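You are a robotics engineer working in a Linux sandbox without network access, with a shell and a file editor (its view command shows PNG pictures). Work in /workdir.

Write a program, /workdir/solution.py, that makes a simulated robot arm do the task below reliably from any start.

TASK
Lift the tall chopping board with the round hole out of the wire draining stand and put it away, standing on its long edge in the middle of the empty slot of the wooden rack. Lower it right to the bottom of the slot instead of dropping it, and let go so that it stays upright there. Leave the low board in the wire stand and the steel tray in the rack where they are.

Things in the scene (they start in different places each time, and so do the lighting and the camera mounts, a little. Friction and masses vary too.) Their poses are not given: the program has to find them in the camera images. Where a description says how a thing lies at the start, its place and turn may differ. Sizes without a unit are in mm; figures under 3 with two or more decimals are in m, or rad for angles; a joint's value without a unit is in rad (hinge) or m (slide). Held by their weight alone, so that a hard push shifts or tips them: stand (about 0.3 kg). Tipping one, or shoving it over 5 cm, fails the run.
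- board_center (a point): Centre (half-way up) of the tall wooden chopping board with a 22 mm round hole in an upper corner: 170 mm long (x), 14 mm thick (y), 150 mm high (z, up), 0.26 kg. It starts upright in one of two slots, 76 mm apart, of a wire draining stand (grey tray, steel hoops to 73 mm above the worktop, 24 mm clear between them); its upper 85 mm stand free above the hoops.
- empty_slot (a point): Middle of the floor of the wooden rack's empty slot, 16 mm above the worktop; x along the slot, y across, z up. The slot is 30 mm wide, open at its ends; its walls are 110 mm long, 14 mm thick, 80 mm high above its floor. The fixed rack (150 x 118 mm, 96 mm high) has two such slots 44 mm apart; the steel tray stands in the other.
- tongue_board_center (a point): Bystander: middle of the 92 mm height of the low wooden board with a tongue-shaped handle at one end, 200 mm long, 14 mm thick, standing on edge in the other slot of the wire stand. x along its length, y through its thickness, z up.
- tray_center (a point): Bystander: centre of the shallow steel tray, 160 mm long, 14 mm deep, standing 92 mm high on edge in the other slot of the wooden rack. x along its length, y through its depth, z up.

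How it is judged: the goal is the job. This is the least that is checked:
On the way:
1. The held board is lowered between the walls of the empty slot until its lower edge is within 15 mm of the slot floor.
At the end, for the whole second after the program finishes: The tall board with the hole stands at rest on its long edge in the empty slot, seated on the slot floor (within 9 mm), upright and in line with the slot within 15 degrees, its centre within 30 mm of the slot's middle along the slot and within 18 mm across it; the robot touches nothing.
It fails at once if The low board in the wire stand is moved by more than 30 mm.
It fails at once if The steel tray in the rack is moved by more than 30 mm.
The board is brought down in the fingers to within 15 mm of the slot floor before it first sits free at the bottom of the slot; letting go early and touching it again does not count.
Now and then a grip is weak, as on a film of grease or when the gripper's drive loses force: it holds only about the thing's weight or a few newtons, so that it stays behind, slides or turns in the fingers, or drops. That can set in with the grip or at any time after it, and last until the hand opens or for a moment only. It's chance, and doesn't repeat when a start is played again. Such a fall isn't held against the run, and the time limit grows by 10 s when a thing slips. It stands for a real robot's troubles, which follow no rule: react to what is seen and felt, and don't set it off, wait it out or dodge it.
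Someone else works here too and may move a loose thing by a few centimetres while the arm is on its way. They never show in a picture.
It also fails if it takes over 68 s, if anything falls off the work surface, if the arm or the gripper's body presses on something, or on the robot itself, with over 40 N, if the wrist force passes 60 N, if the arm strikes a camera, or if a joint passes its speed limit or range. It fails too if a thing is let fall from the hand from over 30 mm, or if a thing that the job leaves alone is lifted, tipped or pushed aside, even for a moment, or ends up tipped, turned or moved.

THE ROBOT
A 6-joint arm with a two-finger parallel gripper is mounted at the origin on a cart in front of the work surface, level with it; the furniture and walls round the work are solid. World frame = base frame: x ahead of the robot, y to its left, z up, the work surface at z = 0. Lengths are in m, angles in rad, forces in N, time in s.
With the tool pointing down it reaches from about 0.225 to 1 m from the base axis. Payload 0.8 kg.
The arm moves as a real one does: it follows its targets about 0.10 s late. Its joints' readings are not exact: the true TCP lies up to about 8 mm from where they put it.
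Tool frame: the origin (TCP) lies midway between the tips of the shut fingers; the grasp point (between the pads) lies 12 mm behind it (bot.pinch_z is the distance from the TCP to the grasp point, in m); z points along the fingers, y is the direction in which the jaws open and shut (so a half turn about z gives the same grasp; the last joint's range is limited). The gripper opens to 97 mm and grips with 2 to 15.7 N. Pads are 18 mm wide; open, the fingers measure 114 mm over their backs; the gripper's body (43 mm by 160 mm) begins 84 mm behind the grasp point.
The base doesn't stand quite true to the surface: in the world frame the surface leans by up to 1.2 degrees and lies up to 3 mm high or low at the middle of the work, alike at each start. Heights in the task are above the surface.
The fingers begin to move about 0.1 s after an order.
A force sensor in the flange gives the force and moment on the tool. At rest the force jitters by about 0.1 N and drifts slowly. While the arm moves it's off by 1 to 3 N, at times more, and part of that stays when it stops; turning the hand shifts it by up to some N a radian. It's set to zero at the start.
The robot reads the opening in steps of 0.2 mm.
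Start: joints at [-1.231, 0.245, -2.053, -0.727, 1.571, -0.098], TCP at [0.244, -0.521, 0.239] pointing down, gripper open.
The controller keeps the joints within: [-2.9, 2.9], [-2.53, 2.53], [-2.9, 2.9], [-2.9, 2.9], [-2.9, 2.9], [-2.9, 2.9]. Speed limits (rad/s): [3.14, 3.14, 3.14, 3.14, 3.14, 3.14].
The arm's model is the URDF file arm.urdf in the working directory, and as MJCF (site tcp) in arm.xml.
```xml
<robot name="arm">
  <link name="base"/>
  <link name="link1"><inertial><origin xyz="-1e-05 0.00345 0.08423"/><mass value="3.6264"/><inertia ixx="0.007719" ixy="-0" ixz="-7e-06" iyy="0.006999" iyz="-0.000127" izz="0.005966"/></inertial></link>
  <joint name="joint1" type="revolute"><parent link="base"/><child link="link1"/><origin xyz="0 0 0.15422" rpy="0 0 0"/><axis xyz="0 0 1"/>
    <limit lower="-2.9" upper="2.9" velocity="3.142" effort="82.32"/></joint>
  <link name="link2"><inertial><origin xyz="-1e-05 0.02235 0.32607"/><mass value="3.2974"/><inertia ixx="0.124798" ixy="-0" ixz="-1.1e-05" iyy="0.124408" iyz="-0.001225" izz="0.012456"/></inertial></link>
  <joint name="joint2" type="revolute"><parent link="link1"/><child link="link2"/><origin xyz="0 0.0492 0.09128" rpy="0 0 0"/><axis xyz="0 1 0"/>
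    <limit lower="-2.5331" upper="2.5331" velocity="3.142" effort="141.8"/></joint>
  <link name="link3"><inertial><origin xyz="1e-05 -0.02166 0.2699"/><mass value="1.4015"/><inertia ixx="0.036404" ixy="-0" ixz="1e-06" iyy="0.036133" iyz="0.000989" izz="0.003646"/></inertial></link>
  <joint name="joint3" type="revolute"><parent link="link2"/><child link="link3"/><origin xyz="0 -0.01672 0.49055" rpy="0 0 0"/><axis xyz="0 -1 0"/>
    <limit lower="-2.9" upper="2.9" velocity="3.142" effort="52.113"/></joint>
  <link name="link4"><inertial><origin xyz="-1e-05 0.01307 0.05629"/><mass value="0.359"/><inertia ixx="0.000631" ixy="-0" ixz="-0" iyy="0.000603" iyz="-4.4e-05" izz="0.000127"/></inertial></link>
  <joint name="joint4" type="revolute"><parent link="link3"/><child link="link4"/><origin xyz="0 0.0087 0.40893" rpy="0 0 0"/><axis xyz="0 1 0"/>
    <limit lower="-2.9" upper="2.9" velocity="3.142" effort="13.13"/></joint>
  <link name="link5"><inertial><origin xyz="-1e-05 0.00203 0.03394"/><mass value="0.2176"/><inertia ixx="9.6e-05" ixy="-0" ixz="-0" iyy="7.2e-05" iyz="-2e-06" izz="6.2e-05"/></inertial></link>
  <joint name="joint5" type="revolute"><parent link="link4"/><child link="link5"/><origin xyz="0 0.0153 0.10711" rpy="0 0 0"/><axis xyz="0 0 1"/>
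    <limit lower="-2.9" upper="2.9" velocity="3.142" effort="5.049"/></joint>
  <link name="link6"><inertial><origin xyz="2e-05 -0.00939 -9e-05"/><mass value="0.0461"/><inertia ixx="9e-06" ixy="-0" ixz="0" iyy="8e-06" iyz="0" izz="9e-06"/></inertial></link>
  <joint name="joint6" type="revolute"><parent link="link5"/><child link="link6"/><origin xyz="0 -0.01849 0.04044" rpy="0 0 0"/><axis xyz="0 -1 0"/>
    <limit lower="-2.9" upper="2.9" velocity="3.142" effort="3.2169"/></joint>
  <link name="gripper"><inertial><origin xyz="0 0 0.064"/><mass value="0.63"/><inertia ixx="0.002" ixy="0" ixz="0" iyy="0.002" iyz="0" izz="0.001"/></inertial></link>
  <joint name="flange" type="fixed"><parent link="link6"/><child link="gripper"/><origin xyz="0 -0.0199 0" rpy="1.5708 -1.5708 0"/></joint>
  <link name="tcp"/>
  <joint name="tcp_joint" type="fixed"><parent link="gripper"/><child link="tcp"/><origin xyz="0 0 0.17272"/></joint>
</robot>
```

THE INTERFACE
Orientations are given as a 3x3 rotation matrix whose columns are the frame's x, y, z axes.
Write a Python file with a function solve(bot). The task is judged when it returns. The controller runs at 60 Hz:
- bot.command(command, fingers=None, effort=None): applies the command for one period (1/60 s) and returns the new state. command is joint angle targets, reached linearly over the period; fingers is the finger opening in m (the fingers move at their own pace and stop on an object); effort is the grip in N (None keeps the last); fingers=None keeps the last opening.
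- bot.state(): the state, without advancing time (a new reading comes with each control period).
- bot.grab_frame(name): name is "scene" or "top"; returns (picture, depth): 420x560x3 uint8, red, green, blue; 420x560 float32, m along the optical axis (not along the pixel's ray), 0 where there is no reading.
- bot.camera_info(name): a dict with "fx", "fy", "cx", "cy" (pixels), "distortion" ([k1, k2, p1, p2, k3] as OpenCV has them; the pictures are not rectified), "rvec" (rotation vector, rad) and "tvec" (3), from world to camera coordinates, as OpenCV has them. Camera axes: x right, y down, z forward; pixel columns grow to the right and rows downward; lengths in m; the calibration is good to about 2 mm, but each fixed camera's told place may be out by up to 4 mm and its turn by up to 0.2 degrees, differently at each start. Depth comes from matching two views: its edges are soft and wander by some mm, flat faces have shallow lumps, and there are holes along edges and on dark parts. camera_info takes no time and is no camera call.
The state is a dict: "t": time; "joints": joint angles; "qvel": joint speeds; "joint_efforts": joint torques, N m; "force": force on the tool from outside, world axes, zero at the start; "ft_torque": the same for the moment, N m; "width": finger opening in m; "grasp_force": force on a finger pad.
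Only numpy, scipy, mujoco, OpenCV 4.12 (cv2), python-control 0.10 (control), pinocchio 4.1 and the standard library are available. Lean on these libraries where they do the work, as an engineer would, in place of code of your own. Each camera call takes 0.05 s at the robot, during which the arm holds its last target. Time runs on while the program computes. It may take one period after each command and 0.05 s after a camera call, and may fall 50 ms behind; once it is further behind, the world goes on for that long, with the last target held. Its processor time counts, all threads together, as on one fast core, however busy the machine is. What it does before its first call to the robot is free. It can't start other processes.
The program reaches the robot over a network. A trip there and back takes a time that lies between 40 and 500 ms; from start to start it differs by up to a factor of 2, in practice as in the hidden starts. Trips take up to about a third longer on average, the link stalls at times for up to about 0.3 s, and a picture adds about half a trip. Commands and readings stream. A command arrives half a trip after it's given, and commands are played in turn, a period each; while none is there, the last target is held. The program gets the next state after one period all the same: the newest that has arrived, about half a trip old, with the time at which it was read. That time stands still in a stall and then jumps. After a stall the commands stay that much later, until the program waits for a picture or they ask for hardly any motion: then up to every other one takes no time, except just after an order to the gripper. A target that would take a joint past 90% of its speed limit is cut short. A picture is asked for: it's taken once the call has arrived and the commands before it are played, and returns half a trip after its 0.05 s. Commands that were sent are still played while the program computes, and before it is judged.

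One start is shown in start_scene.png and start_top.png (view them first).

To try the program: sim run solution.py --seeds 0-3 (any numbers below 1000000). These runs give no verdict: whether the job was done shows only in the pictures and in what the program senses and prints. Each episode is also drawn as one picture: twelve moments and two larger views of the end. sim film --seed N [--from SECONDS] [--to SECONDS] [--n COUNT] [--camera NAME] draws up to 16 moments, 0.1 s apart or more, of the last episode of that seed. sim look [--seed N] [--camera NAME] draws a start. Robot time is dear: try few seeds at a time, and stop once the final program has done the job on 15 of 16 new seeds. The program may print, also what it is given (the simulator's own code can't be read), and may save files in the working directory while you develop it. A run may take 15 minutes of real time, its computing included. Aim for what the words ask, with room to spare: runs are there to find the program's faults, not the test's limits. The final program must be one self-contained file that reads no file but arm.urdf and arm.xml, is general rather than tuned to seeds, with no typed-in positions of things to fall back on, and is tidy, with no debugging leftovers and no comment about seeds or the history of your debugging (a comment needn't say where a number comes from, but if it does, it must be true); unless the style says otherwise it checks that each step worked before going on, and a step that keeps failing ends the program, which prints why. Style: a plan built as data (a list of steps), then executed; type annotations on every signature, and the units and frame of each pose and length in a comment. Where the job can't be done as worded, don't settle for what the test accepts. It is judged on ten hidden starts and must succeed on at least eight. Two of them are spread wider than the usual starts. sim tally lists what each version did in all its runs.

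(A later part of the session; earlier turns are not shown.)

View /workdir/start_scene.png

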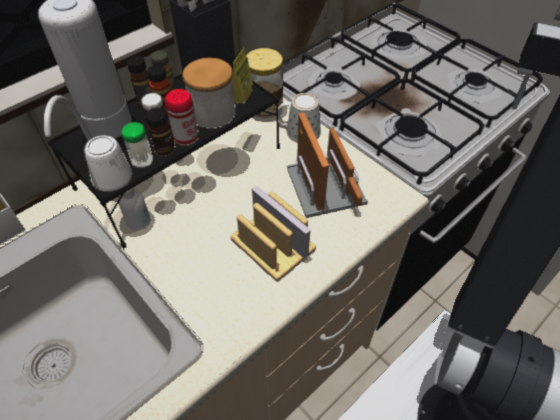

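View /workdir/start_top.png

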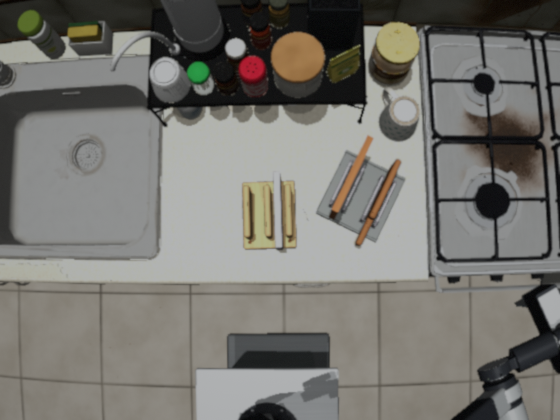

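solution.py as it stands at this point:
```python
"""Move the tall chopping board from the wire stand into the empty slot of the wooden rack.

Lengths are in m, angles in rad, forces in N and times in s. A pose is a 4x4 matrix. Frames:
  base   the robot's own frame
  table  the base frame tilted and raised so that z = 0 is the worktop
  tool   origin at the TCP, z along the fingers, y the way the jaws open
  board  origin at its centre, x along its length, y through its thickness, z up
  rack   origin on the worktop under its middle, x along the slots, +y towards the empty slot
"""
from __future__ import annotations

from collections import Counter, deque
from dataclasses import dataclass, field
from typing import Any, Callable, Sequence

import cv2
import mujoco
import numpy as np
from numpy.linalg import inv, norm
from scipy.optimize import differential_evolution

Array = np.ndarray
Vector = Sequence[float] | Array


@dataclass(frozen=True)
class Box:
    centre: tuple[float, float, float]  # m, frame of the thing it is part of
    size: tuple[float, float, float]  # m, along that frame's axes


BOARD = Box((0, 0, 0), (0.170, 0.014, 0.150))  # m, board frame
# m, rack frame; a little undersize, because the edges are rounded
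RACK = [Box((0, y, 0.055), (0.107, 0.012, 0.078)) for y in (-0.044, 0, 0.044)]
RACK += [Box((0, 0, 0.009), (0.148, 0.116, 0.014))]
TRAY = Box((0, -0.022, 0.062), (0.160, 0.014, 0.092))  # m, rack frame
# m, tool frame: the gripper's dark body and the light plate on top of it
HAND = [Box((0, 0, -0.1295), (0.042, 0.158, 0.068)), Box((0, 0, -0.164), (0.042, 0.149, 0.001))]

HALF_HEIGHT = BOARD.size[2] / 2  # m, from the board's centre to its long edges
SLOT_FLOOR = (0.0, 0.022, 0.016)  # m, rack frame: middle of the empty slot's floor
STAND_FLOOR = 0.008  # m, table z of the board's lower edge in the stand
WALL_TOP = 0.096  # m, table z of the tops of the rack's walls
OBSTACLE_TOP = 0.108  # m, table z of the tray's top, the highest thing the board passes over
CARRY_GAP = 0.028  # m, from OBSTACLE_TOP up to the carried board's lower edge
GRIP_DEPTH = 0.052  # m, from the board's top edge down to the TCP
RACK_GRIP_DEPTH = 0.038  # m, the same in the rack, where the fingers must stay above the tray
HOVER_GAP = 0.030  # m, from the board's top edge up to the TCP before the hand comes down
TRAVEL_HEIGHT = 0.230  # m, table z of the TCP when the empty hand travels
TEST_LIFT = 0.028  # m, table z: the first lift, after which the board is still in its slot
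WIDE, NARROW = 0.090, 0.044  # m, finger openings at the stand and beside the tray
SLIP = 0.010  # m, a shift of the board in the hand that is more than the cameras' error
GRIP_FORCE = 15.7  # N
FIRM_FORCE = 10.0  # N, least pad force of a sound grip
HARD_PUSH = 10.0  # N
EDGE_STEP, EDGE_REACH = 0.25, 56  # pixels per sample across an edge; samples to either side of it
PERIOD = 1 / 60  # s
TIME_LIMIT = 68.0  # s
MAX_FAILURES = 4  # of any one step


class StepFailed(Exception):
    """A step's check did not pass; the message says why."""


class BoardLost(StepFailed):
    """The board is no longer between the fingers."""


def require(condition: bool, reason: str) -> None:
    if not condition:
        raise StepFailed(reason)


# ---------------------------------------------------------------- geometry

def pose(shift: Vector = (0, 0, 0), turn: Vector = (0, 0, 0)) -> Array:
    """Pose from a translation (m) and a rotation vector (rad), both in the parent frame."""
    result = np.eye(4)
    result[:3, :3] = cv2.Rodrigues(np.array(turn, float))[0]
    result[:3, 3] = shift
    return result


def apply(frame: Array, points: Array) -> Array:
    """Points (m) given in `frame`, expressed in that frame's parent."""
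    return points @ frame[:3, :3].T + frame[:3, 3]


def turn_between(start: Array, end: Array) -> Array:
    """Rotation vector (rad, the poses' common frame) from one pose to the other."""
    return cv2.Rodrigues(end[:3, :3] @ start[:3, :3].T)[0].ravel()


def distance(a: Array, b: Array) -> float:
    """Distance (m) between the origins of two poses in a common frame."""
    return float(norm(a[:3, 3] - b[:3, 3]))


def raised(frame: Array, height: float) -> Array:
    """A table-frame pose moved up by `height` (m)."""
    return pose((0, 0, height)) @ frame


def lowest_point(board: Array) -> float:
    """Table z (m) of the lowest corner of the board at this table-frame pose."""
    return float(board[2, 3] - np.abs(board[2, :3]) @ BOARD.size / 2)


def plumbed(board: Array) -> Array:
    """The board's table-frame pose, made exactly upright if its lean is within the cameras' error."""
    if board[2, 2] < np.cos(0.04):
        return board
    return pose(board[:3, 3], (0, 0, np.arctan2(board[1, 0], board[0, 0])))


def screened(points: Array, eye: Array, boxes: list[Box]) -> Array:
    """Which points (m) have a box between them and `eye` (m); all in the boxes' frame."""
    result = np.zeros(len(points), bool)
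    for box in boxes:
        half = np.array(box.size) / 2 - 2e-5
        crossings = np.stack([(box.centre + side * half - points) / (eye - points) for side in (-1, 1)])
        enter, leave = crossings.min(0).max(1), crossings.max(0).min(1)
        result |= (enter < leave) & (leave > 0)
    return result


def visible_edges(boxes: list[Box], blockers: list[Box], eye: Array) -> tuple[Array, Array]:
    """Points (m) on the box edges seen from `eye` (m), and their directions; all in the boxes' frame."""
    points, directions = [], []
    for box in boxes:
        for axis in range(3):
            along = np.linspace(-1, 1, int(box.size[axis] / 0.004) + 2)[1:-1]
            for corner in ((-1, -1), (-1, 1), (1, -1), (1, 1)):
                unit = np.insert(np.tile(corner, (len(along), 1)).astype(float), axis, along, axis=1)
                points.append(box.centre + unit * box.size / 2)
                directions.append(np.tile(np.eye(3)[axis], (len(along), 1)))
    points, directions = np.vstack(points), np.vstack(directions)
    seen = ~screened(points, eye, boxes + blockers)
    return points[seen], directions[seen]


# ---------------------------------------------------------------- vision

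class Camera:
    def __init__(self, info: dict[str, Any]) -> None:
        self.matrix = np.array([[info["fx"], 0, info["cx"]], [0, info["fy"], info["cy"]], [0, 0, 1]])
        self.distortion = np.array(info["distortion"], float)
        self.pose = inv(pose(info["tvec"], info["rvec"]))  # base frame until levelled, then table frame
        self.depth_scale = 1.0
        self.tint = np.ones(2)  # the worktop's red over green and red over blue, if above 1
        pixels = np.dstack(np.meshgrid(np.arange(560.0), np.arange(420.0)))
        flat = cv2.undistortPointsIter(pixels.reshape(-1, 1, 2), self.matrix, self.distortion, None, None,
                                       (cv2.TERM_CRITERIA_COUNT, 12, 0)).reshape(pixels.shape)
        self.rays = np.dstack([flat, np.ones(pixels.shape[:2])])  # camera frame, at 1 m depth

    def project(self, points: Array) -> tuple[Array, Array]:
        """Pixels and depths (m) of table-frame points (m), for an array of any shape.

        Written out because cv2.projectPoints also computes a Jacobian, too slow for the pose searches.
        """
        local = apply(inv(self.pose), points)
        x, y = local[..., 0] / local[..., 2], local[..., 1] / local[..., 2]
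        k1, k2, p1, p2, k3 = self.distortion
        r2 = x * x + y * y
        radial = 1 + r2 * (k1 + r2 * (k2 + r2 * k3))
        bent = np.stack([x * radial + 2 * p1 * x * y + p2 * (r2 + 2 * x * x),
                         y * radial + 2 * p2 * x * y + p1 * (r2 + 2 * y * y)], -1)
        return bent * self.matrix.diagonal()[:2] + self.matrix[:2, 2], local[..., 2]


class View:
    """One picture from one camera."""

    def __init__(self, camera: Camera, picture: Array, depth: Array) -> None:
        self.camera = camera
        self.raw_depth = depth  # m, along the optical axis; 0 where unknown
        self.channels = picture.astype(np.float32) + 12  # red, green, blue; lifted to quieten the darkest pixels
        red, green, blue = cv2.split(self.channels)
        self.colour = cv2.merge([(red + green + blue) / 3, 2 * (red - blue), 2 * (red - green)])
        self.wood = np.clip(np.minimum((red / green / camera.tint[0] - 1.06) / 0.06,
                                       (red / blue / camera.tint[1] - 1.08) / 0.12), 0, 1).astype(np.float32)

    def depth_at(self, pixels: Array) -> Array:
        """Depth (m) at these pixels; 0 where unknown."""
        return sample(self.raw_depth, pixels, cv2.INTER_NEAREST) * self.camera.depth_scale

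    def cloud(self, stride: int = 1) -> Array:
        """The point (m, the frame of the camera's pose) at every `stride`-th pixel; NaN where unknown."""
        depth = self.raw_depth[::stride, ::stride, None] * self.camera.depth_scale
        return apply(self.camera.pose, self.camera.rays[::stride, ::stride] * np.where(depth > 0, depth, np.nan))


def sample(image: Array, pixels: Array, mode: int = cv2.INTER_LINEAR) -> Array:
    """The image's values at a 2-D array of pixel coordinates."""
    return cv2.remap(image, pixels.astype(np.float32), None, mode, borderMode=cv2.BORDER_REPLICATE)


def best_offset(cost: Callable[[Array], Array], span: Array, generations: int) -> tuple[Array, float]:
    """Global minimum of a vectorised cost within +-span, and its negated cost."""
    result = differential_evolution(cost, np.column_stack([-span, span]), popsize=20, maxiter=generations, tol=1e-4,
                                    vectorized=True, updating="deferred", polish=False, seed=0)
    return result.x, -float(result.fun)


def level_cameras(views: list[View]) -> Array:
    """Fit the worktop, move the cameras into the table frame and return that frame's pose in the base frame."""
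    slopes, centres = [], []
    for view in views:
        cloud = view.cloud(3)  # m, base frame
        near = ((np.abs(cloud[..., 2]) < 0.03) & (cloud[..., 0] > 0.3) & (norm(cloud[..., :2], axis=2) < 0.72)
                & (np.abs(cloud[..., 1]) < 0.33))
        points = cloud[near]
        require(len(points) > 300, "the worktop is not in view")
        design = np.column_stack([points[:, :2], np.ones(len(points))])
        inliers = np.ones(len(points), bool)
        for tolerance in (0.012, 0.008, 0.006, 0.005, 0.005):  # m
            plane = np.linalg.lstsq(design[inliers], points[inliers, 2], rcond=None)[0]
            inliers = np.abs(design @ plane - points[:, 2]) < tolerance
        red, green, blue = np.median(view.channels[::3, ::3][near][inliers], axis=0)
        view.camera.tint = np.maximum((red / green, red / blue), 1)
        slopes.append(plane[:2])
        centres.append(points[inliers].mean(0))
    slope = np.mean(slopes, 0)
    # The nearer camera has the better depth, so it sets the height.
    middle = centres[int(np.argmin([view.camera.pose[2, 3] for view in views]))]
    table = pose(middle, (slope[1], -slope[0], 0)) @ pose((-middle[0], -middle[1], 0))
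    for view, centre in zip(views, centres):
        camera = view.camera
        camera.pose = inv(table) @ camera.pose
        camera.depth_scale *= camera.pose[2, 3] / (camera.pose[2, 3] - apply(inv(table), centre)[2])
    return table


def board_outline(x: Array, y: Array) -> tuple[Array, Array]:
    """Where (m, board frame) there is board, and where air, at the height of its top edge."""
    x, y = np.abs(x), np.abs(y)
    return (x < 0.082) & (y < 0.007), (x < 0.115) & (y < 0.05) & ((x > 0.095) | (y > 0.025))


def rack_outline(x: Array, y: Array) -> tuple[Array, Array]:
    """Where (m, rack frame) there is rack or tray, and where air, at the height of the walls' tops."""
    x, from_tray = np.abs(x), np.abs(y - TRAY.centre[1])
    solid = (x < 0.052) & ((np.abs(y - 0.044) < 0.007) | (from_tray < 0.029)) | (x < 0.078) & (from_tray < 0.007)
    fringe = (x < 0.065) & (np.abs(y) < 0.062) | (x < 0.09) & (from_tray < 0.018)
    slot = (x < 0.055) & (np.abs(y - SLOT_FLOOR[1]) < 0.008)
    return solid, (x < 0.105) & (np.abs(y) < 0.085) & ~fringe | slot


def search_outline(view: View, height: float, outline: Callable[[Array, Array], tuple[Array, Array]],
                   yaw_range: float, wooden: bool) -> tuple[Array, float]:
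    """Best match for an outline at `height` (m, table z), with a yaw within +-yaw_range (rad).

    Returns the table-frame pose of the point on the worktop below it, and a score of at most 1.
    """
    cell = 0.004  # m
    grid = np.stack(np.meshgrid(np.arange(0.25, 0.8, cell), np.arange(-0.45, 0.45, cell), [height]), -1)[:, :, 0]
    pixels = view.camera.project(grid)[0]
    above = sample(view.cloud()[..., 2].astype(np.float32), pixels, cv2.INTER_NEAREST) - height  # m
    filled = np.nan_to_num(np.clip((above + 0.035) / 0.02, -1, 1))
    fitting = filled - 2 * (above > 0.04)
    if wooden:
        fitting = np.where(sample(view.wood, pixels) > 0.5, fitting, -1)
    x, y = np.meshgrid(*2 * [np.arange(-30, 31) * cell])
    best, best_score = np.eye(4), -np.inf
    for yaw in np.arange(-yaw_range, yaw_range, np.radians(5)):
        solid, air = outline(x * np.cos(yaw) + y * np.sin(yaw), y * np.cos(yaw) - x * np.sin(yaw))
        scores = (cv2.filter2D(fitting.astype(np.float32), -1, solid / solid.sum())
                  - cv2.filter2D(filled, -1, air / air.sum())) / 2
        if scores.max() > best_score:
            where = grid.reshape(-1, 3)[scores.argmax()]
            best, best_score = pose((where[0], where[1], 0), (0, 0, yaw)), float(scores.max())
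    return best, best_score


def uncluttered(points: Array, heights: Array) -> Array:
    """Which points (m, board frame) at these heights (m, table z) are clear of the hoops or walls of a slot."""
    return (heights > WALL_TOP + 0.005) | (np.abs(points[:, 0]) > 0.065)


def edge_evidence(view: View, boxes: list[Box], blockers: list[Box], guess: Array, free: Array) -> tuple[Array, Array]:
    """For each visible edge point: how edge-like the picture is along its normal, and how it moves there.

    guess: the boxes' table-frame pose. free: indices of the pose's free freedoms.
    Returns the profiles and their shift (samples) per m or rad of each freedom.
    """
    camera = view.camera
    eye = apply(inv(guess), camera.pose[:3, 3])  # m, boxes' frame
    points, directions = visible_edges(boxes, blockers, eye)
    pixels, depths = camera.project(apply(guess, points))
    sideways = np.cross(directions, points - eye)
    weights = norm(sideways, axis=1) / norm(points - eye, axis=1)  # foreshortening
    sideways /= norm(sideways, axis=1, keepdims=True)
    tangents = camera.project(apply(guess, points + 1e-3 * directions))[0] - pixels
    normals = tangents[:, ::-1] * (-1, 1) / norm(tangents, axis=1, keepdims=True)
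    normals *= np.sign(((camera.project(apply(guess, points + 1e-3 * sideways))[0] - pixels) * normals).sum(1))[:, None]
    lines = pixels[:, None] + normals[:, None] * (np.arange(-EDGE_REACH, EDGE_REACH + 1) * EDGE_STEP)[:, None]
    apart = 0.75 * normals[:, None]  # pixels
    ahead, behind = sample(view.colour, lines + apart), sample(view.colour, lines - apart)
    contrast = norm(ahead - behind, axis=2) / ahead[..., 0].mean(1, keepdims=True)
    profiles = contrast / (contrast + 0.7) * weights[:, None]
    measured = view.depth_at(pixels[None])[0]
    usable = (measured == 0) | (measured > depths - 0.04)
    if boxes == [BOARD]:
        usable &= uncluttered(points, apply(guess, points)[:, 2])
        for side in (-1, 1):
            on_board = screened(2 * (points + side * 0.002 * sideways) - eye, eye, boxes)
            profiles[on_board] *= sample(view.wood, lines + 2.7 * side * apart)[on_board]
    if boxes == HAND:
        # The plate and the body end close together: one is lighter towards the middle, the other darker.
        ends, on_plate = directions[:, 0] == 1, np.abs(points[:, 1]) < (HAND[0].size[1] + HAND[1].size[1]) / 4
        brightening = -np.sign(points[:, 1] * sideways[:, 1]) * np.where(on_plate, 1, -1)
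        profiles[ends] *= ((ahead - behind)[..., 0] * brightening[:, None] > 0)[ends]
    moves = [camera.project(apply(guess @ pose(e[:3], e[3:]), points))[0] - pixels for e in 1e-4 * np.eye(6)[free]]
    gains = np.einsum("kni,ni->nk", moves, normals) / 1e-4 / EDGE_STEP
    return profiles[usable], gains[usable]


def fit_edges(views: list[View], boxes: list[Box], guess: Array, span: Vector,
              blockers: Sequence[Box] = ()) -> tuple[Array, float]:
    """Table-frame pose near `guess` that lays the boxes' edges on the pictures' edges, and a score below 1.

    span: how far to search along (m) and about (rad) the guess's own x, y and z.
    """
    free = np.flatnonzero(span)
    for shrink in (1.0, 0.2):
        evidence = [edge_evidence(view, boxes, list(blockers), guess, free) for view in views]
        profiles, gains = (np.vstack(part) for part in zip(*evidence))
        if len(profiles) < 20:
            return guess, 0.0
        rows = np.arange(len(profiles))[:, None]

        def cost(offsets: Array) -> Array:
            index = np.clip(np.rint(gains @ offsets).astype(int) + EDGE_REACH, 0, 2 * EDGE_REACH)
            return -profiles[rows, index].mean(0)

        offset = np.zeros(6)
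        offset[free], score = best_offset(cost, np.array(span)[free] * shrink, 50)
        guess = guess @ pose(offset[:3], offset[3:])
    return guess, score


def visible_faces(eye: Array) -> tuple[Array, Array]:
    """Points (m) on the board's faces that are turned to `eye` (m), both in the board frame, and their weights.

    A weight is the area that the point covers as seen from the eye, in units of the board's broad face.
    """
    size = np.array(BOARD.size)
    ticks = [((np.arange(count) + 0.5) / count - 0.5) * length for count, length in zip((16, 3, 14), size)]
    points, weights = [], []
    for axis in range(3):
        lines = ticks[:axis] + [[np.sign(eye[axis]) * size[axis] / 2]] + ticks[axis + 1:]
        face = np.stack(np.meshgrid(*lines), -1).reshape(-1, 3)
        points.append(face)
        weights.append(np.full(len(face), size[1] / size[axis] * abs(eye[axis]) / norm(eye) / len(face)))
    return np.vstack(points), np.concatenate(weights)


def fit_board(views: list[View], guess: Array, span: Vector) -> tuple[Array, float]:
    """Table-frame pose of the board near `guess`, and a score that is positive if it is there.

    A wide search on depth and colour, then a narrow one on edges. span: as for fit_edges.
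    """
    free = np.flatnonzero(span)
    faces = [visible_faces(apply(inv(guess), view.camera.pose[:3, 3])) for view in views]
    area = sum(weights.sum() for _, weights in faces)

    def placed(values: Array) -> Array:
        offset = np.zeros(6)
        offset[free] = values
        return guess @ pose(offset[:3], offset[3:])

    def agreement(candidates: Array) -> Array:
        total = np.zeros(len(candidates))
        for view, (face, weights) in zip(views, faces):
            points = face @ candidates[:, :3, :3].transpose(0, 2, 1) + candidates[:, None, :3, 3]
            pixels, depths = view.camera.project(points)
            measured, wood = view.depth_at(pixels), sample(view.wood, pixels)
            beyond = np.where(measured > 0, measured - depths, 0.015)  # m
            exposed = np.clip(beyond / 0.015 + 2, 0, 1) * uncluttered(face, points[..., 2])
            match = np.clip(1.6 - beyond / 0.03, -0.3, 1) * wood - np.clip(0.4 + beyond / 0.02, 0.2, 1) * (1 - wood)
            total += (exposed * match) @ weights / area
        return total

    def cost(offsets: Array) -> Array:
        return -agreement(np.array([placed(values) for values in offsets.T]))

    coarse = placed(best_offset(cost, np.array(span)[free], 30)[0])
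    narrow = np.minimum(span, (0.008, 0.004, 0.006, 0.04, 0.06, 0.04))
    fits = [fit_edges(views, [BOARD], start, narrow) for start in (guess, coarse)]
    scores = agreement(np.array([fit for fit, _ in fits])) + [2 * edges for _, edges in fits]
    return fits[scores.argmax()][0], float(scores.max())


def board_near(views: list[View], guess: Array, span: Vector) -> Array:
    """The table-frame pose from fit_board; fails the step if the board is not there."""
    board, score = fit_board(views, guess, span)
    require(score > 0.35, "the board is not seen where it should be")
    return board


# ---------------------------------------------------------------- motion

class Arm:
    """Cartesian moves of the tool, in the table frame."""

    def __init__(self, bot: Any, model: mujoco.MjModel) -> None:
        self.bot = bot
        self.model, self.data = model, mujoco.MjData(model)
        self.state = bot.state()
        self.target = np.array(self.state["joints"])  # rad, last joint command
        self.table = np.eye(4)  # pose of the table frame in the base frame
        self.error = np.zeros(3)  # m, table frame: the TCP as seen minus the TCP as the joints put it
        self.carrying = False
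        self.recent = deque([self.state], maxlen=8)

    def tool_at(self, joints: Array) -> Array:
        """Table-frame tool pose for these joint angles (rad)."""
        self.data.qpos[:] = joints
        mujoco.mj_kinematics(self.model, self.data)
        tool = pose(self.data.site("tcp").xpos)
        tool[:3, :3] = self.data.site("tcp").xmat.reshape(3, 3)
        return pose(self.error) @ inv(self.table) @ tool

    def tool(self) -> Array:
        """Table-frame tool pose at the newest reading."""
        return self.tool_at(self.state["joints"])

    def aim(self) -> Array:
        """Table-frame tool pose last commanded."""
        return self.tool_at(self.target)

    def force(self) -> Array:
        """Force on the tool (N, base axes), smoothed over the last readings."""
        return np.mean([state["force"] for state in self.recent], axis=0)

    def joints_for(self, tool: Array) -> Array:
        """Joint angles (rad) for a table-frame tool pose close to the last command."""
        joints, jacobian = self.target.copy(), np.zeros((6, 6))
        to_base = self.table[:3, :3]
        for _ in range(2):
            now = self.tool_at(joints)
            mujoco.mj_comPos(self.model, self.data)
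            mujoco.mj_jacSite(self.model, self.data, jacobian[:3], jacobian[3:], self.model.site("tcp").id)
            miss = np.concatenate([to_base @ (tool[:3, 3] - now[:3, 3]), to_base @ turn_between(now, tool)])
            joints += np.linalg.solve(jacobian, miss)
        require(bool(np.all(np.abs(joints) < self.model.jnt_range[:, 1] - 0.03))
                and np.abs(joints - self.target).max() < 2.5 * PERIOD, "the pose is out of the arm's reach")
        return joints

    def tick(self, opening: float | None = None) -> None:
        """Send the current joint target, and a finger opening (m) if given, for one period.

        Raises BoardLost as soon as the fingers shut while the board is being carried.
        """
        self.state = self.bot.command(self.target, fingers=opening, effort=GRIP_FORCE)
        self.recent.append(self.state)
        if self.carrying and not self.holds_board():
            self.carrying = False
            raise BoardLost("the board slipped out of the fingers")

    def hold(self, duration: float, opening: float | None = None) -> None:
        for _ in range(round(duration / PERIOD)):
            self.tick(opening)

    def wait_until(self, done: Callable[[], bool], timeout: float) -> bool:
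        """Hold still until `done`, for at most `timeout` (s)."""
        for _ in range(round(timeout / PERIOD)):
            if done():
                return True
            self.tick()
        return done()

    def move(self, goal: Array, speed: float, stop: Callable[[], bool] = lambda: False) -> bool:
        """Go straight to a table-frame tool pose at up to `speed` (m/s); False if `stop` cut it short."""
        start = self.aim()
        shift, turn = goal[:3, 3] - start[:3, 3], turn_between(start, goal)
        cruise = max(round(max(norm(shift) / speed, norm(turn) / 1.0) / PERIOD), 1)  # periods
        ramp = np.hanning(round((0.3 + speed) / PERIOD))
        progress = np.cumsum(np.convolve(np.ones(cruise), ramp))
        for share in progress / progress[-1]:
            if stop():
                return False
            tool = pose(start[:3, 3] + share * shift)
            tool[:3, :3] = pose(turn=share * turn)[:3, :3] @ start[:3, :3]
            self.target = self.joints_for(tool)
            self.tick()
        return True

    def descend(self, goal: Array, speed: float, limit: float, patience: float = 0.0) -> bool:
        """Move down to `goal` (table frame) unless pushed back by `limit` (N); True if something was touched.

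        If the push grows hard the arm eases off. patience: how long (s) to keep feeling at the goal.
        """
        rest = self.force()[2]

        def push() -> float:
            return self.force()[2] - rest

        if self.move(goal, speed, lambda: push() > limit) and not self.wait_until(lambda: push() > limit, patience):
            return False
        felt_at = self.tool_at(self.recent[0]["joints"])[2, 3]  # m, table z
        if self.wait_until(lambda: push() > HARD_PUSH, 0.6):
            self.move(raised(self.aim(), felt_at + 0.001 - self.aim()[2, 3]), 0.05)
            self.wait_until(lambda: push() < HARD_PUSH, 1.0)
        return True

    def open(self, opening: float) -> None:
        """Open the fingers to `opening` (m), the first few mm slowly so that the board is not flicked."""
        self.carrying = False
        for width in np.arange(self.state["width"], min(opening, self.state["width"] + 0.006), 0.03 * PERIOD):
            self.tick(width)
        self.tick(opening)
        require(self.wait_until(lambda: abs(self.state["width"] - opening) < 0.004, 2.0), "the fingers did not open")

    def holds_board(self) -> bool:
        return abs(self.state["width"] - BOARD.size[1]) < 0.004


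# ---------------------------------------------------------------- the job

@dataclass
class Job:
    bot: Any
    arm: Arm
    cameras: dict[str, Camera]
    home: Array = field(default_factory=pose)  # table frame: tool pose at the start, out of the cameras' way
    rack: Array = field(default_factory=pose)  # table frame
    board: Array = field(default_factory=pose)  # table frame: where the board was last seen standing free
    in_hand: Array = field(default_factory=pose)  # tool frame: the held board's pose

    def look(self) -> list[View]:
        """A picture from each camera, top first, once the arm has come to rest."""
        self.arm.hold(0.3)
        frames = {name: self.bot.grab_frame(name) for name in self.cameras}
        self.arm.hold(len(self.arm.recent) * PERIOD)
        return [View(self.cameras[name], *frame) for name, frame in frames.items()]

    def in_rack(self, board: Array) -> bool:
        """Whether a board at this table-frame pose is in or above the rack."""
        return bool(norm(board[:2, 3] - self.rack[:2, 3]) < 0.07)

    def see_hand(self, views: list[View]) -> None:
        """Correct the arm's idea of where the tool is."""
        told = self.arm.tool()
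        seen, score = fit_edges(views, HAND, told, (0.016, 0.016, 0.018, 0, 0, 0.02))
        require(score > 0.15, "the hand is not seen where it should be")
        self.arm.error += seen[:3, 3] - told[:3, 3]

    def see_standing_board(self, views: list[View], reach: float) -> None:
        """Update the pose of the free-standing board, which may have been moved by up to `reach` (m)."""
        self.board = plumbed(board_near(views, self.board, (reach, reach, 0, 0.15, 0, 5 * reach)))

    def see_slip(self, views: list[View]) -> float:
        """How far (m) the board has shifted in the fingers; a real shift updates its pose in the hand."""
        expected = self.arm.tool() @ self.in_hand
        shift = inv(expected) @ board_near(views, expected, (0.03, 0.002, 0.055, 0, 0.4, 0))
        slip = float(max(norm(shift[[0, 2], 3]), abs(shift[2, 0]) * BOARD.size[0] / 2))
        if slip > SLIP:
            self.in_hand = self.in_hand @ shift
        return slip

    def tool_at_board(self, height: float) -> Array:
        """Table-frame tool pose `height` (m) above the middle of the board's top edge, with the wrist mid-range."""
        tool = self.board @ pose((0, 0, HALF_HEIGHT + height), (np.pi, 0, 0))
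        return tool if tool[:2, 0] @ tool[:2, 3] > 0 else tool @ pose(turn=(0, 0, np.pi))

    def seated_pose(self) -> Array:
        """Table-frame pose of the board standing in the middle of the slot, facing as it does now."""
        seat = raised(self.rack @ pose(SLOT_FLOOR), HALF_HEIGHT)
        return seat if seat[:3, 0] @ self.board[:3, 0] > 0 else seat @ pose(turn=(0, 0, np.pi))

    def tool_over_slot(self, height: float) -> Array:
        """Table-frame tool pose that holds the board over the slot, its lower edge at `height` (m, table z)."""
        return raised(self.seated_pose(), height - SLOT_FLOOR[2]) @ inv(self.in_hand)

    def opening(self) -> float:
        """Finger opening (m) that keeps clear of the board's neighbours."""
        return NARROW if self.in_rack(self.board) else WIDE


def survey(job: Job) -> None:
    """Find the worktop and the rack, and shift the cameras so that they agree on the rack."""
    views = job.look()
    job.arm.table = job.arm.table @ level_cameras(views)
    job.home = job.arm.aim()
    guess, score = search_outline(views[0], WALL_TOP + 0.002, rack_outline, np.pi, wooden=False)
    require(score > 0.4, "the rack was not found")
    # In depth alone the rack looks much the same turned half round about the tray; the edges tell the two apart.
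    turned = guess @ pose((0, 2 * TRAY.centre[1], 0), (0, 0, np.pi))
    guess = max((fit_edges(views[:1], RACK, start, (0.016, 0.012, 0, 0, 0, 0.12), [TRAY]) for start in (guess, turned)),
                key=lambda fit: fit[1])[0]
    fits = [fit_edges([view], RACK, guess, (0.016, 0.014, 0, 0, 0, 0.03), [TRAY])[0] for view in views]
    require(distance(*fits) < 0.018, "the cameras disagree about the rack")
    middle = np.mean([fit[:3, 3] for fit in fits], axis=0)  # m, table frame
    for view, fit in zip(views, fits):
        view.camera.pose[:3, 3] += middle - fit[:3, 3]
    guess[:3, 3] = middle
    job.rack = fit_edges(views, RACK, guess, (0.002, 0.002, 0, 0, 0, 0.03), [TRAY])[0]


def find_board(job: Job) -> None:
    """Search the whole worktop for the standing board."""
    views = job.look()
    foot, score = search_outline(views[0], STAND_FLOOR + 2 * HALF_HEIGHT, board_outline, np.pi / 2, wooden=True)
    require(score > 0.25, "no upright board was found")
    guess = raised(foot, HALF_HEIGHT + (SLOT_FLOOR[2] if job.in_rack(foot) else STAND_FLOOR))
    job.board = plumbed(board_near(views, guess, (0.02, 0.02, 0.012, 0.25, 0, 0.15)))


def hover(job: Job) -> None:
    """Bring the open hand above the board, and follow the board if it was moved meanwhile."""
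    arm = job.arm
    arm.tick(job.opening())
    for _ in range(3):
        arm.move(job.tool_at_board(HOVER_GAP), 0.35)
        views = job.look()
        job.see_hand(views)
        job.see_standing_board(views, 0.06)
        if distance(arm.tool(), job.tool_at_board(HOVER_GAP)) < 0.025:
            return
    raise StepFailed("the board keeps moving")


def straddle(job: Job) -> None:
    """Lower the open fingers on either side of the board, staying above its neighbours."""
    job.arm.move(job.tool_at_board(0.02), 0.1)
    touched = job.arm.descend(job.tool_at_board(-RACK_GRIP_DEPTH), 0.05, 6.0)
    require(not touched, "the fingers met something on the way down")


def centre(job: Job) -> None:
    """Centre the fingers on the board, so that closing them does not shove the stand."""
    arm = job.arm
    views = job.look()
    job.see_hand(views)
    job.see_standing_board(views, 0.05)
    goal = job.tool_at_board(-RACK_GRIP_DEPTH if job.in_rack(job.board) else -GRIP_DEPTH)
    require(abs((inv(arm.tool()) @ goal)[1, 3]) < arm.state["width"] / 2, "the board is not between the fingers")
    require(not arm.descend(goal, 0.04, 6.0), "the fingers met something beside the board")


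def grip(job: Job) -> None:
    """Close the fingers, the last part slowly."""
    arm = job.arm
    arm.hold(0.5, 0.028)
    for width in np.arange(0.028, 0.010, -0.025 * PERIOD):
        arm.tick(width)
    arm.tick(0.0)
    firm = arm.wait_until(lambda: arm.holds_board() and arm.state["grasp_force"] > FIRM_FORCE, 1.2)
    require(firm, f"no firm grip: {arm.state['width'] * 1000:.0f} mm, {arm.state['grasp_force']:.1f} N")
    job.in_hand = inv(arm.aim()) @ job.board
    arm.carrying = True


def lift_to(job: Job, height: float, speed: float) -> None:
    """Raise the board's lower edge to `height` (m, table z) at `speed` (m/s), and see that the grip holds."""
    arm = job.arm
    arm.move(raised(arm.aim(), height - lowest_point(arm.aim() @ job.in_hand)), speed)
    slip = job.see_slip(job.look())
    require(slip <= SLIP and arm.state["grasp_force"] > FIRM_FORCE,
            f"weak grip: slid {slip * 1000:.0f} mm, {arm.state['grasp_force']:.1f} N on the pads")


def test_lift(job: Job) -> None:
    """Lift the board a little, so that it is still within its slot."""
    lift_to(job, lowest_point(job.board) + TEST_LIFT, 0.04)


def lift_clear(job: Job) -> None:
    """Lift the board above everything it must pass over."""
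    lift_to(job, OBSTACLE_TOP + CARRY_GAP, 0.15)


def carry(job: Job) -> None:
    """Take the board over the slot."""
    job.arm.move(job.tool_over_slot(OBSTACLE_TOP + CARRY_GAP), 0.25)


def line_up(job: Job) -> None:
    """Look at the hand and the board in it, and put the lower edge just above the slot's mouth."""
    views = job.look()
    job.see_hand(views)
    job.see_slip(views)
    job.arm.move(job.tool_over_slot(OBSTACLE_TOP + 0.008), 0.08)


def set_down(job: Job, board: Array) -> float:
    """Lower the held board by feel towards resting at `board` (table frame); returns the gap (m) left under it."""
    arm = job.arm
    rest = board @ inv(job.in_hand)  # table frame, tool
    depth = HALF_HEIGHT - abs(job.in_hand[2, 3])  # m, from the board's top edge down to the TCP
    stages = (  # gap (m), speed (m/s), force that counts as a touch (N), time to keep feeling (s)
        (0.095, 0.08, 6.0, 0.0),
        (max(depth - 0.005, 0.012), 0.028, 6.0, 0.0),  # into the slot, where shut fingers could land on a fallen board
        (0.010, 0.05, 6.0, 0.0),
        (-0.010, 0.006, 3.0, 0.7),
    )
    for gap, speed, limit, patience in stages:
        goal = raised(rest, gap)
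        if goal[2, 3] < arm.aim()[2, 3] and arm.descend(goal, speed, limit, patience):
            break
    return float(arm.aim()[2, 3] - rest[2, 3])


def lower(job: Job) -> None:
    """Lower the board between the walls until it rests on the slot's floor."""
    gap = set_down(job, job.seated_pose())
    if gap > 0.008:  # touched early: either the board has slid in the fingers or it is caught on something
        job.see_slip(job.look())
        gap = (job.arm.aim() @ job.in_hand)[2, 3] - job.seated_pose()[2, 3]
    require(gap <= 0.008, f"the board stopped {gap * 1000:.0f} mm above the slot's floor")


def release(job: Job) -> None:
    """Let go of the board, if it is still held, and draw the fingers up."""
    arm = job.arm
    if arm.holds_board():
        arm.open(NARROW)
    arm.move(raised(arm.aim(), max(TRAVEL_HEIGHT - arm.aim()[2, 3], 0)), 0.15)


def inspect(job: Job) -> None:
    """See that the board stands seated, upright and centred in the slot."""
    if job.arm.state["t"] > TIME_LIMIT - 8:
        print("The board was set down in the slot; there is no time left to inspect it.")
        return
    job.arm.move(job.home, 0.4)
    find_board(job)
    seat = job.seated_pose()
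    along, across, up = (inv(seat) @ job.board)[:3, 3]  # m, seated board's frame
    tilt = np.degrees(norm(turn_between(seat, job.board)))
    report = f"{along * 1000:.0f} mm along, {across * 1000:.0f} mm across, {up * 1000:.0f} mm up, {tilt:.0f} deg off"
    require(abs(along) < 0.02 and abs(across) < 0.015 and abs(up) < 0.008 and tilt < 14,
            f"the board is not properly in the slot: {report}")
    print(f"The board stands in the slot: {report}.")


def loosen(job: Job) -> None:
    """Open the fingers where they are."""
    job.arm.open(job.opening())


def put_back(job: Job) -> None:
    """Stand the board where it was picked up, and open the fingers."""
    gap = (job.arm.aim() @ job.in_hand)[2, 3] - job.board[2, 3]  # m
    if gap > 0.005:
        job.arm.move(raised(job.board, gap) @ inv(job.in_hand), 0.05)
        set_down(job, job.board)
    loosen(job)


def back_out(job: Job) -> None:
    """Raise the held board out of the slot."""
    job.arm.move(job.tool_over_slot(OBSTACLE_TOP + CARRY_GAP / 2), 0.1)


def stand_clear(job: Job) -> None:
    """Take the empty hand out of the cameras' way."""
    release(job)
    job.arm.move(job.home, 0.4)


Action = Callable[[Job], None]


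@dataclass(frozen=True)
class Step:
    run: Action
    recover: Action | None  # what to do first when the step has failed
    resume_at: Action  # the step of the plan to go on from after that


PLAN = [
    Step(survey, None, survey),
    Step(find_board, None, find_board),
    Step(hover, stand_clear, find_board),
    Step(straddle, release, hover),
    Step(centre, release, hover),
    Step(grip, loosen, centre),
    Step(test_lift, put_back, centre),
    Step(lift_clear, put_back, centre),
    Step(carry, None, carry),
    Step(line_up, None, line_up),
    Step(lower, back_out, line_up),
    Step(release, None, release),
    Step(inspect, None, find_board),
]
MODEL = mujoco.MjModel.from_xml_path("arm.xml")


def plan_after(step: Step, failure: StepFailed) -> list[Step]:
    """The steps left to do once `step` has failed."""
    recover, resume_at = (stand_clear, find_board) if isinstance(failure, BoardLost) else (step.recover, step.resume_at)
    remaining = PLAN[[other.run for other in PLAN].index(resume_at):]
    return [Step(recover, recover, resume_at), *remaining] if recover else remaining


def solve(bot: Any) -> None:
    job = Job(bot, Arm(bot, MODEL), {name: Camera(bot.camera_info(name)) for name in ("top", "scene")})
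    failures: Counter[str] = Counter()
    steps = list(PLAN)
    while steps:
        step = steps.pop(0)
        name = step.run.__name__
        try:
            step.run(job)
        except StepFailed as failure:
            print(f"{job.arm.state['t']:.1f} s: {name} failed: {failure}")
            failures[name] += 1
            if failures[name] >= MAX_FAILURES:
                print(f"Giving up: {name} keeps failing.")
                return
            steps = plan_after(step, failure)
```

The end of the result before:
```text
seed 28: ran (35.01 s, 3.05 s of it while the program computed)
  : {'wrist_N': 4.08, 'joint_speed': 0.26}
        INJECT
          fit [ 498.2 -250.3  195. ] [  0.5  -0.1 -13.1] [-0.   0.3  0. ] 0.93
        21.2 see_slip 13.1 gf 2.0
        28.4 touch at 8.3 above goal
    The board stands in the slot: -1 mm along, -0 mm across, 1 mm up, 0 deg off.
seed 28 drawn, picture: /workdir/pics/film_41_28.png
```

```bash
cd /workdir; python3 - <<'E'
s=open('solution.py').read()
def rep(a,b):
    global s
    assert s.count(a)==1,a
    s=s.replace(a,b)
def cm(a,c): rep(a+"\n",a+"  # "+c+"\n")
rep('''    gap = set_down(job, job.seated_pose())
    if gap > 0.008:  # touched early: either the board has slid in the fingers or it is caught on something
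''','''    tolerance = SLIP + 0.006  # m, table z: a touch this close to the floor can only be the floor
    gap = set_down(job, job.seated_pose())  # m, table z
    if gap > tolerance:  # either the board has slid in the fingers or it is caught on something
''')
rep("require(gap <= 0.008,","require(gap <= tolerance,")
rep("Lengths are in m, angles in rad, forces in N and times in s. A pose is a 4x4 matrix. Frames:","Lengths are in m, angles in rad, speeds in m/s, forces in N and times in s. A pose is a 4x4 matrix. A span is how\nfar a fit may search along (m) and about (rad) the x, y and z axes of the thing it fits. Frames:")
rep("# m, table z: the first lift","# m, along table z: the first lift")
rep("HARD_PUSH = 10.0  # N","HARD_PUSH = 10.0  # N, a contact force that the arm eases off from")
rep('''opening: float | None = None) -> None:
        for _ in range(round(duration''','''opening: float | None = None) -> None:
        """Hold still for `duration` (s), ordering a finger opening (m) if given."""
        for _ in range(round(duration''')
rep("        return abs(self.state[\"width\"] - BOARD",'        """Whether the finger opening matches the board\'s thickness (m)."""\n        return abs(self.state[\"width\"] - BOARD')
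rep('''        """Go straight to a table-frame tool pose at up to `speed` (m/s); False if `stop` cut it short."""''','''        """Go straight to a table-frame tool pose at up to `speed` (m/s) and 1 rad/s; False if `stop` cut it short."""''')
rep("norm(turn) / 1.0)","norm(turn))")
cm("turn_between(start, goal)","m and rad, table frame")
cm("seen, score = fit_edges(views, HAND, told, (0.016, 0.016, 0.018, 0, 0, 0.02))","table frame")
cm("expected = self.arm.tool() @ self.in_hand","table frame")
cm("(0.03, 0.002, 0.055, 0, 0.4, 0))","board frame")
cm("np.pi, wooden=False)","table frame")
cm('0.018, "the cameras disagree about the rack")',"m, table frame")
cm("job.see_standing_board(views, 0.06)","m, along the worktop")
cm("job.see_standing_board(views, 0.05)","m, along the worktop")
cm("job.tool_at_board(HOVER_GAP)) < 0.025:","m, table frame")
cm("job.arm.move(job.tool_at_board(0.02), 0.1)","m above the board's top edge")
cm("else -GRIP_DEPTH)","table frame")
cm("arm.hold(0.5, 0.028)","s; m between the fingers")
cm("-0.025 * PERIOD):","m between the fingers")
cm("job.tool_over_slot(OBSTACLE_TOP + 0.008), 0.08)","m, table z")
cm("    seat = job.seated_pose()","table frame")
rep("job.board[2, 3]  # m\n","job.board[2, 3]  # m, table z\n")
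rep("# gap (m), speed","# gap (m, table z), speed")
open('solution.py','w').write(s)
E
awk 'length>120' solution.py; python3 -m pyflakes solution.py; sed -n '140,395p' solution.py
```

```bash
cd /workdir; sim run solution.py --seeds 100-107 | sed 's/peaks (forces.*limit)//' | grep -v printed
```

```text
    seen = ~screened(points, eye, boxes + blockers)
    return points[seen], directions[seen]


# ---------------------------------------------------------------- vision

class Camera:
    def __init__(self, info: dict[str, Any]) -> None:
        self.matrix = np.array([[info["fx"], 0, info["cx"]], [0, info["fy"], info["cy"]], [0, 0, 1]])
        self.distortion = np.array(info["distortion"], float)
        self.pose = inv(pose(info["tvec"], info["rvec"]))  # base frame until levelled, then table frame
        self.depth_scale = 1.0
        self.tint = np.ones(2)  # the worktop's red over green and red over blue, if above 1
        pixels = np.dstack(np.meshgrid(np.arange(560.0), np.arange(420.0)))
        flat = cv2.undistortPointsIter(pixels.reshape(-1, 1, 2), self.matrix, self.distortion, None, None,
                                       (cv2.TERM_CRITERIA_COUNT, 12, 0)).reshape(pixels.shape)
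        self.rays = np.dstack([flat, np.ones(pixels.shape[:2])])  # camera frame, at 1 m depth

    def project(self, points: Array) -> tuple[Array, Array]:
        """Pixels and depths (m) of table-frame points (m), for an array of any shape.

        Written out because cv2.projectPoints also computes a Jacobian, too slow for the pose searches.
        """
        local = apply(inv(self.pose), points)
        x, y = local[..., 0] / local[..., 2], local[..., 1] / local[..., 2]
        k1, k2, p1, p2, k3 = self.distortion
        r2 = x * x + y * y
        radial = 1 + r2 * (k1 + r2 * (k2 + r2 * k3))
        bent = np.stack([x * radial + 2 * p1 * x * y + p2 * (r2 + 2 * x * x),
                         y * radial + 2 * p2 * x * y + p1 * (r2 + 2 * y * y)], -1)
        return bent * self.matrix.diagonal()[:2] + self.matrix[:2, 2], local[..., 2]


class View:
    """One picture from one camera."""

    def __init__(self, camera: Camera, picture: Array, depth: Array) -> None:
        self.camera = camera
        self.raw_depth = depth  # m, along the optical axis; 0 where unknown
        self.channels = picture.astype(np.float32) + 12  # red, green, blue; lifted to quieten the darkest pixels
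        red, green, blue = cv2.split(self.channels)
        self.colour = cv2.merge([(red + green + blue) / 3, 2 * (red - blue), 2 * (red - green)])
        self.wood = np.clip(np.minimum((red / green / camera.tint[0] - 1.06) / 0.06,
                                       (red / blue / camera.tint[1] - 1.08) / 0.12), 0, 1).astype(np.float32)

    def depth_at(self, pixels: Array) -> Array:
        """Depth (m) at these pixels; 0 where unknown."""
        return sample(self.raw_depth, pixels, cv2.INTER_NEAREST) * self.camera.depth_scale

    def cloud(self, stride: int = 1) -> Array:
        """The point (m, the frame of the camera's pose) at every `stride`-th pixel; NaN where unknown."""
        depth = self.raw_depth[::stride, ::stride, None] * self.camera.depth_scale
        return apply(self.camera.pose, self.camera.rays[::stride, ::stride] * np.where(depth > 0, depth, np.nan))


def sample(image: Array, pixels: Array, mode: int = cv2.INTER_LINEAR) -> Array:
    """The image's values at a 2-D array of pixel coordinates."""
    return cv2.remap(image, pixels.astype(np.float32), None, mode, borderMode=cv2.BORDER_REPLICATE)


def best_offset(cost: Callable[[Array], Array], span: Array, generations: int) -> tuple[Array, float]:
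    """Global minimum of a vectorised cost within +-span, and its negated cost."""
    result = differential_evolution(cost, np.column_stack([-span, span]), popsize=20, maxiter=generations, tol=1e-4,
                                    vectorized=True, updating="deferred", polish=False, seed=0)
    return result.x, -float(result.fun)


def level_cameras(views: list[View]) -> Array:
    """Fit the worktop, move the cameras into the table frame and return that frame's pose in the base frame."""
    slopes, centres = [], []
    for view in views:
        cloud = view.cloud(3)  # m, base frame
        near = ((np.abs(cloud[..., 2]) < 0.03) & (cloud[..., 0] > 0.3) & (norm(cloud[..., :2], axis=2) < 0.72)
                & (np.abs(cloud[..., 1]) < 0.33))
        points = cloud[near]
        require(len(points) > 300, "the worktop is not in view")
        design = np.column_stack([points[:, :2], np.ones(len(points))])
        inliers = np.ones(len(points), bool)
        for tolerance in (0.012, 0.008, 0.006, 0.005, 0.005):  # m
            plane = np.linalg.lstsq(design[inliers], points[inliers, 2], rcond=None)[0]
            inliers = np.abs(design @ plane - points[:, 2]) < tolerance
        red, green, blue = np.median(view.channels[::3, ::3][near][inliers], axis=0)
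        view.camera.tint = np.maximum((red / green, red / blue), 1)
        slopes.append(plane[:2])
        centres.append(points[inliers].mean(0))
    slope = np.mean(slopes, 0)
    # The nearer camera has the better depth, so it sets the height.
    middle = centres[int(np.argmin([view.camera.pose[2, 3] for view in views]))]
    table = pose(middle, (slope[1], -slope[0], 0)) @ pose((-middle[0], -middle[1], 0))
    for view, centre in zip(views, centres):
        camera = view.camera
        camera.pose = inv(table) @ camera.pose
        camera.depth_scale *= camera.pose[2, 3] / (camera.pose[2, 3] - apply(inv(table), centre)[2])
    return table


def board_outline(x: Array, y: Array) -> tuple[Array, Array]:
    """Where (m, board frame) there is board, and where air, at the height of its top edge."""
    x, y = np.abs(x), np.abs(y)
    return (x < 0.082) & (y < 0.007), (x < 0.115) & (y < 0.05) & ((x > 0.095) | (y > 0.025))


def rack_outline(x: Array, y: Array) -> tuple[Array, Array]:
    """Where (m, rack frame) there is rack or tray, and where air, at the height of the walls' tops."""
    x, from_tray = np.abs(x), np.abs(y - TRAY.centre[1])
    solid = (x < 0.052) & ((np.abs(y - 0.044) < 0.007) | (from_tray < 0.029)) | (x < 0.078) & (from_tray < 0.007)
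    fringe = (x < 0.065) & (np.abs(y) < 0.062) | (x < 0.09) & (from_tray < 0.018)
    slot = (x < 0.055) & (np.abs(y - SLOT_FLOOR[1]) < 0.008)
    return solid, (x < 0.105) & (np.abs(y) < 0.085) & ~fringe | slot


def search_outline(view: View, height: float, outline: Callable[[Array, Array], tuple[Array, Array]],
                   yaw_range: float, wooden: bool) -> tuple[Array, float]:
    """Best match for an outline at `height` (m, table z), with a yaw within +-yaw_range (rad).

    Returns the table-frame pose of the point on the worktop below it, and a score of at most 1.
    """
    cell = 0.004  # m
    grid = np.stack(np.meshgrid(np.arange(0.25, 0.8, cell), np.arange(-0.45, 0.45, cell), [height]), -1)[:, :, 0]
    pixels = view.camera.project(grid)[0]
    above = sample(view.cloud()[..., 2].astype(np.float32), pixels, cv2.INTER_NEAREST) - height  # m
    filled = np.nan_to_num(np.clip((above + 0.035) / 0.02, -1, 1))
    fitting = filled - 2 * (above > 0.04)
    if wooden:
        fitting = np.where(sample(view.wood, pixels) > 0.5, fitting, -1)
    x, y = np.meshgrid(*2 * [np.arange(-30, 31) * cell])
    best, best_score = np.eye(4), -np.inf
    for yaw in np.arange(-yaw_range, yaw_range, np.radians(5)):
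        solid, air = outline(x * np.cos(yaw) + y * np.sin(yaw), y * np.cos(yaw) - x * np.sin(yaw))
        scores = (cv2.filter2D(fitting.astype(np.float32), -1, solid / solid.sum())
                  - cv2.filter2D(filled, -1, air / air.sum())) / 2
        if scores.max() > best_score:
            where = grid.reshape(-1, 3)[scores.argmax()]
            best, best_score = pose((where[0], where[1], 0), (0, 0, yaw)), float(scores.max())
    return best, best_score


def uncluttered(points: Array, heights: Array) -> Array:
    """Which points (m, board frame) at these heights (m, table z) are clear of the hoops or walls of a slot."""
    return (heights > WALL_TOP + 0.005) | (np.abs(points[:, 0]) > 0.065)


def edge_evidence(view: View, boxes: list[Box], blockers: list[Box], guess: Array, free: Array) -> tuple[Array, Array]:
    """For each visible edge point: how edge-like the picture is along its normal, and how it moves there.

    guess: the boxes' table-frame pose. free: indices of the pose's free freedoms.
    Returns the profiles and their shift (samples) per m or rad of each freedom.
    """
    camera = view.camera
    eye = apply(inv(guess), camera.pose[:3, 3])  # m, boxes' frame
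    points, directions = visible_edges(boxes, blockers, eye)
    pixels, depths = camera.project(apply(guess, points))
    sideways = np.cross(directions, points - eye)
    weights = norm(sideways, axis=1) / norm(points - eye, axis=1)  # foreshortening
    sideways /= norm(sideways, axis=1, keepdims=True)
    tangents = camera.project(apply(guess, points + 1e-3 * directions))[0] - pixels
    normals = tangents[:, ::-1] * (-1, 1) / norm(tangents, axis=1, keepdims=True)
    normals *= np.sign(((camera.project(apply(guess, points + 1e-3 * sideways))[0] - pixels) * normals).sum(1))[:, None]
    lines = pixels[:, None] + normals[:, None] * (np.arange(-EDGE_REACH, EDGE_REACH + 1) * EDGE_STEP)[:, None]
    apart = 0.75 * normals[:, None]  # pixels
    ahead, behind = sample(view.colour, lines + apart), sample(view.colour, lines - apart)
    contrast = norm(ahead - behind, axis=2) / ahead[..., 0].mean(1, keepdims=True)
    profiles = contrast / (contrast + 0.7) * weights[:, None]
    measured = view.depth_at(pixels[None])[0]
    usable = (measured == 0) | (measured > depths - 0.04)
    if boxes == [BOARD]:
        usable &= uncluttered(points, apply(guess, points)[:, 2])
        for side in (-1, 1):
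            on_board = screened(2 * (points + side * 0.002 * sideways) - eye, eye, boxes)
            profiles[on_board] *= sample(view.wood, lines + 2.7 * side * apart)[on_board]
    if boxes == HAND:
        # The plate and the body end close together: one is lighter towards the middle, the other darker.
        ends, on_plate = directions[:, 0] == 1, np.abs(points[:, 1]) < (HAND[0].size[1] + HAND[1].size[1]) / 4
        brightening = -np.sign(points[:, 1] * sideways[:, 1]) * np.where(on_plate, 1, -1)
        profiles[ends] *= ((ahead - behind)[..., 0] * brightening[:, None] > 0)[ends]
    moves = [camera.project(apply(guess @ pose(e[:3], e[3:]), points))[0] - pixels for e in 1e-4 * np.eye(6)[free]]
    gains = np.einsum("kni,ni->nk", moves, normals) / 1e-4 / EDGE_STEP
    return profiles[usable], gains[usable]


def fit_edges(views: list[View], boxes: list[Box], guess: Array, span: Vector,
              blockers: Sequence[Box] = ()) -> tuple[Array, float]:
    """Table-frame pose near `guess` that lays the boxes' edges on the pictures' edges, and a score below 1.

    span: how far to search along (m) and about (rad) the guess's own x, y and z.
    """
    free = np.flatnonzero(span)
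    for shrink in (1.0, 0.2):
        evidence = [edge_evidence(view, boxes, list(blockers), guess, free) for view in views]
        profiles, gains = (np.vstack(part) for part in zip(*evidence))
        if len(profiles) < 20:
            return guess, 0.0
        rows = np.arange(len(profiles))[:, None]

        def cost(offsets: Array) -> Array:
            index = np.clip(np.rint(gains @ offsets).astype(int) + EDGE_REACH, 0, 2 * EDGE_REACH)
            return -profiles[rows, index].mean(0)

        offset = np.zeros(6)
        offset[free], score = best_offset(cost, np.array(span)[free] * shrink, 50)
        guess = guess @ pose(offset[:3], offset[3:])
    return guess, score


def visible_faces(eye: Array) -> tuple[Array, Array]:
    """Points (m) on the board's faces that are turned to `eye` (m), both in the board frame, and their weights.

    A weight is the area that the point covers as seen from the eye, in units of the board's broad face.
    """
    size = np.array(BOARD.size)
    ticks = [((np.arange(count) + 0.5) / count - 0.5) * length for count, length in zip((16, 3, 14), size)]
    points, weights = [], []
    for axis in range(3):
        lines = ticks[:axis] + [[np.sign(eye[axis]) * size[axis] / 2]] + ticks[axis + 1:]
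        face = np.stack(np.meshgrid(*lines), -1).reshape(-1, 3)
        points.append(face)
        weights.append(np.full(len(face), size[1] / size[axis] * abs(eye[axis]) / norm(eye) / len(face)))
    return np.vstack(points), np.concatenate(weights)


def fit_board(views: list[View], guess: Array, span: Vector) -> tuple[Array, float]:
    """Table-frame pose of the board near `guess`, and a score that is positive if it is there.

    A wide search on depth and colour, then a narrow one on edges. span: as for fit_edges.
    """
    free = np.flatnonzero(span)
    faces = [visible_faces(apply(inv(guess), view.camera.pose[:3, 3])) for view in views]
    area = sum(weights.sum() for _, weights in faces)

    def placed(values: Array) -> Array:
        offset = np.zeros(6)
        offset[free] = values
        return guess @ pose(offset[:3], offset[3:])

    def agreement(candidates: Array) -> Array:
        total = np.zeros(len(candidates))
        for view, (face, weights) in zip(views, faces):
            points = face @ candidates[:, :3, :3].transpose(0, 2, 1) + candidates[:, None, :3, 3]
            pixels, depths = view.camera.project(points)
            measured, wood = view.depth_at(pixels), sample(view.wood, pixels)
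            beyond = np.where(measured > 0, measured - depths, 0.015)  # m
            exposed = np.clip(beyond / 0.015 + 2, 0, 1) * uncluttered(face, points[..., 2])
            match = np.clip(1.6 - beyond / 0.03, -0.3, 1) * wood - np.clip(0.4 + beyond / 0.02, 0.2, 1) * (1 - wood)
            total += (exposed * match) @ weights / area
        return total

    def cost(offsets: Array) -> Array:
        return -agreement(np.array([placed(values) for values in offsets.T]))

    coarse = placed(best_offset(cost, np.array(span)[free], 30)[0])
    narrow = np.minimum(span, (0.008, 0.004, 0.006, 0.04, 0.06, 0.04))
    fits = [fit_edges(views, [BOARD], start, narrow) for start in (guess, coarse)]
    scores = agreement(np.array([fit for fit, _ in fits])) + [2 * edges for _, edges in fits]
    return fits[scores.argmax()][0], float(scores.max())
```

```text
seed 100: ran (36.04 s, 3.1 s of it while the program computed)
  : {'wrist_N': 15.79, 'joint_speed': 0.25}
    The board stands in the slot: 0 mm along, -2 mm across, 0 mm up, 0 deg off.
seed 101: ran (37.91 s, 2.98 s of it while the program computed)
  : {'wrist_N': 18.95, 'joint_speed': 0.32}
    The board stands in the slot: -0 mm along, -1 mm across, 1 mm up, 0 deg off.
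seed 102: ran (36.94 s, 3.06 s of it while the program computed)
  : {'wrist_N': 16.0, 'joint_speed': 0.25}
    The board stands in the slot: 2 mm along, -0 mm across, -1 mm up, 0 deg off.
seed 103: ran (36.66 s, 3.02 s of it while the program computed)
  : {'wrist_N': 14.36, 'joint_speed': 0.27}
    The board stands in the slot: 0 mm along, 1 mm across, -0 mm up, 0 deg off.
seed 104: ran (39.29 s, 2.98 s of it while the program computed)
  : {'wrist_N': 20.46, 'joint_speed': 0.24}
    The board stands in the slot: 1 mm along, -1 mm across, 2 mm up, 0 deg off.
seed 105: ran (37.78 s, 3.02 s of it while the program computed)
  : {'wrist_N': 15.5, 'joint_speed': 0.25}
    The board stands in the slot: 2 mm along, -0 mm across, 0 mm up, 0 deg off.
seed 106: ran (40.28 s, 2.98 s of it while the program computed)
  : {'wrist_N': 16.91, 'joint_speed': 0.29}
    The board stands in the slot: 0 mm along, 0 mm across, 0 mm up, 0 deg off.
seed 107: ran (38.24 s, 3.02 s of it while the program computed)
  : {'wrist_N': 17.86, 'joint_speed': 0.28}
    The board stands in the slot: 1 mm along, -2 mm across, 0 mm up, 0 deg off.
seed 100 drawn, picture: /workdir/pics/film_49_100.png
seed 101 drawn, picture: /workdir/pics/film_49_101.png
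seed 102 drawn, picture: /workdir/pics/film_49_102.png
seed 103 drawn, picture: /workdir/pics/film_49_103.png
seed 104 drawn, picture: /workdir/pics/film_49_104.png
seed 105 drawn, picture: /workdir/pics/film_49_105.png
seed 106 drawn, picture: /workdir/pics/film_49_106.png
seed 107 drawn, picture: /workdir/pics/film_49_107.png
8 run
```

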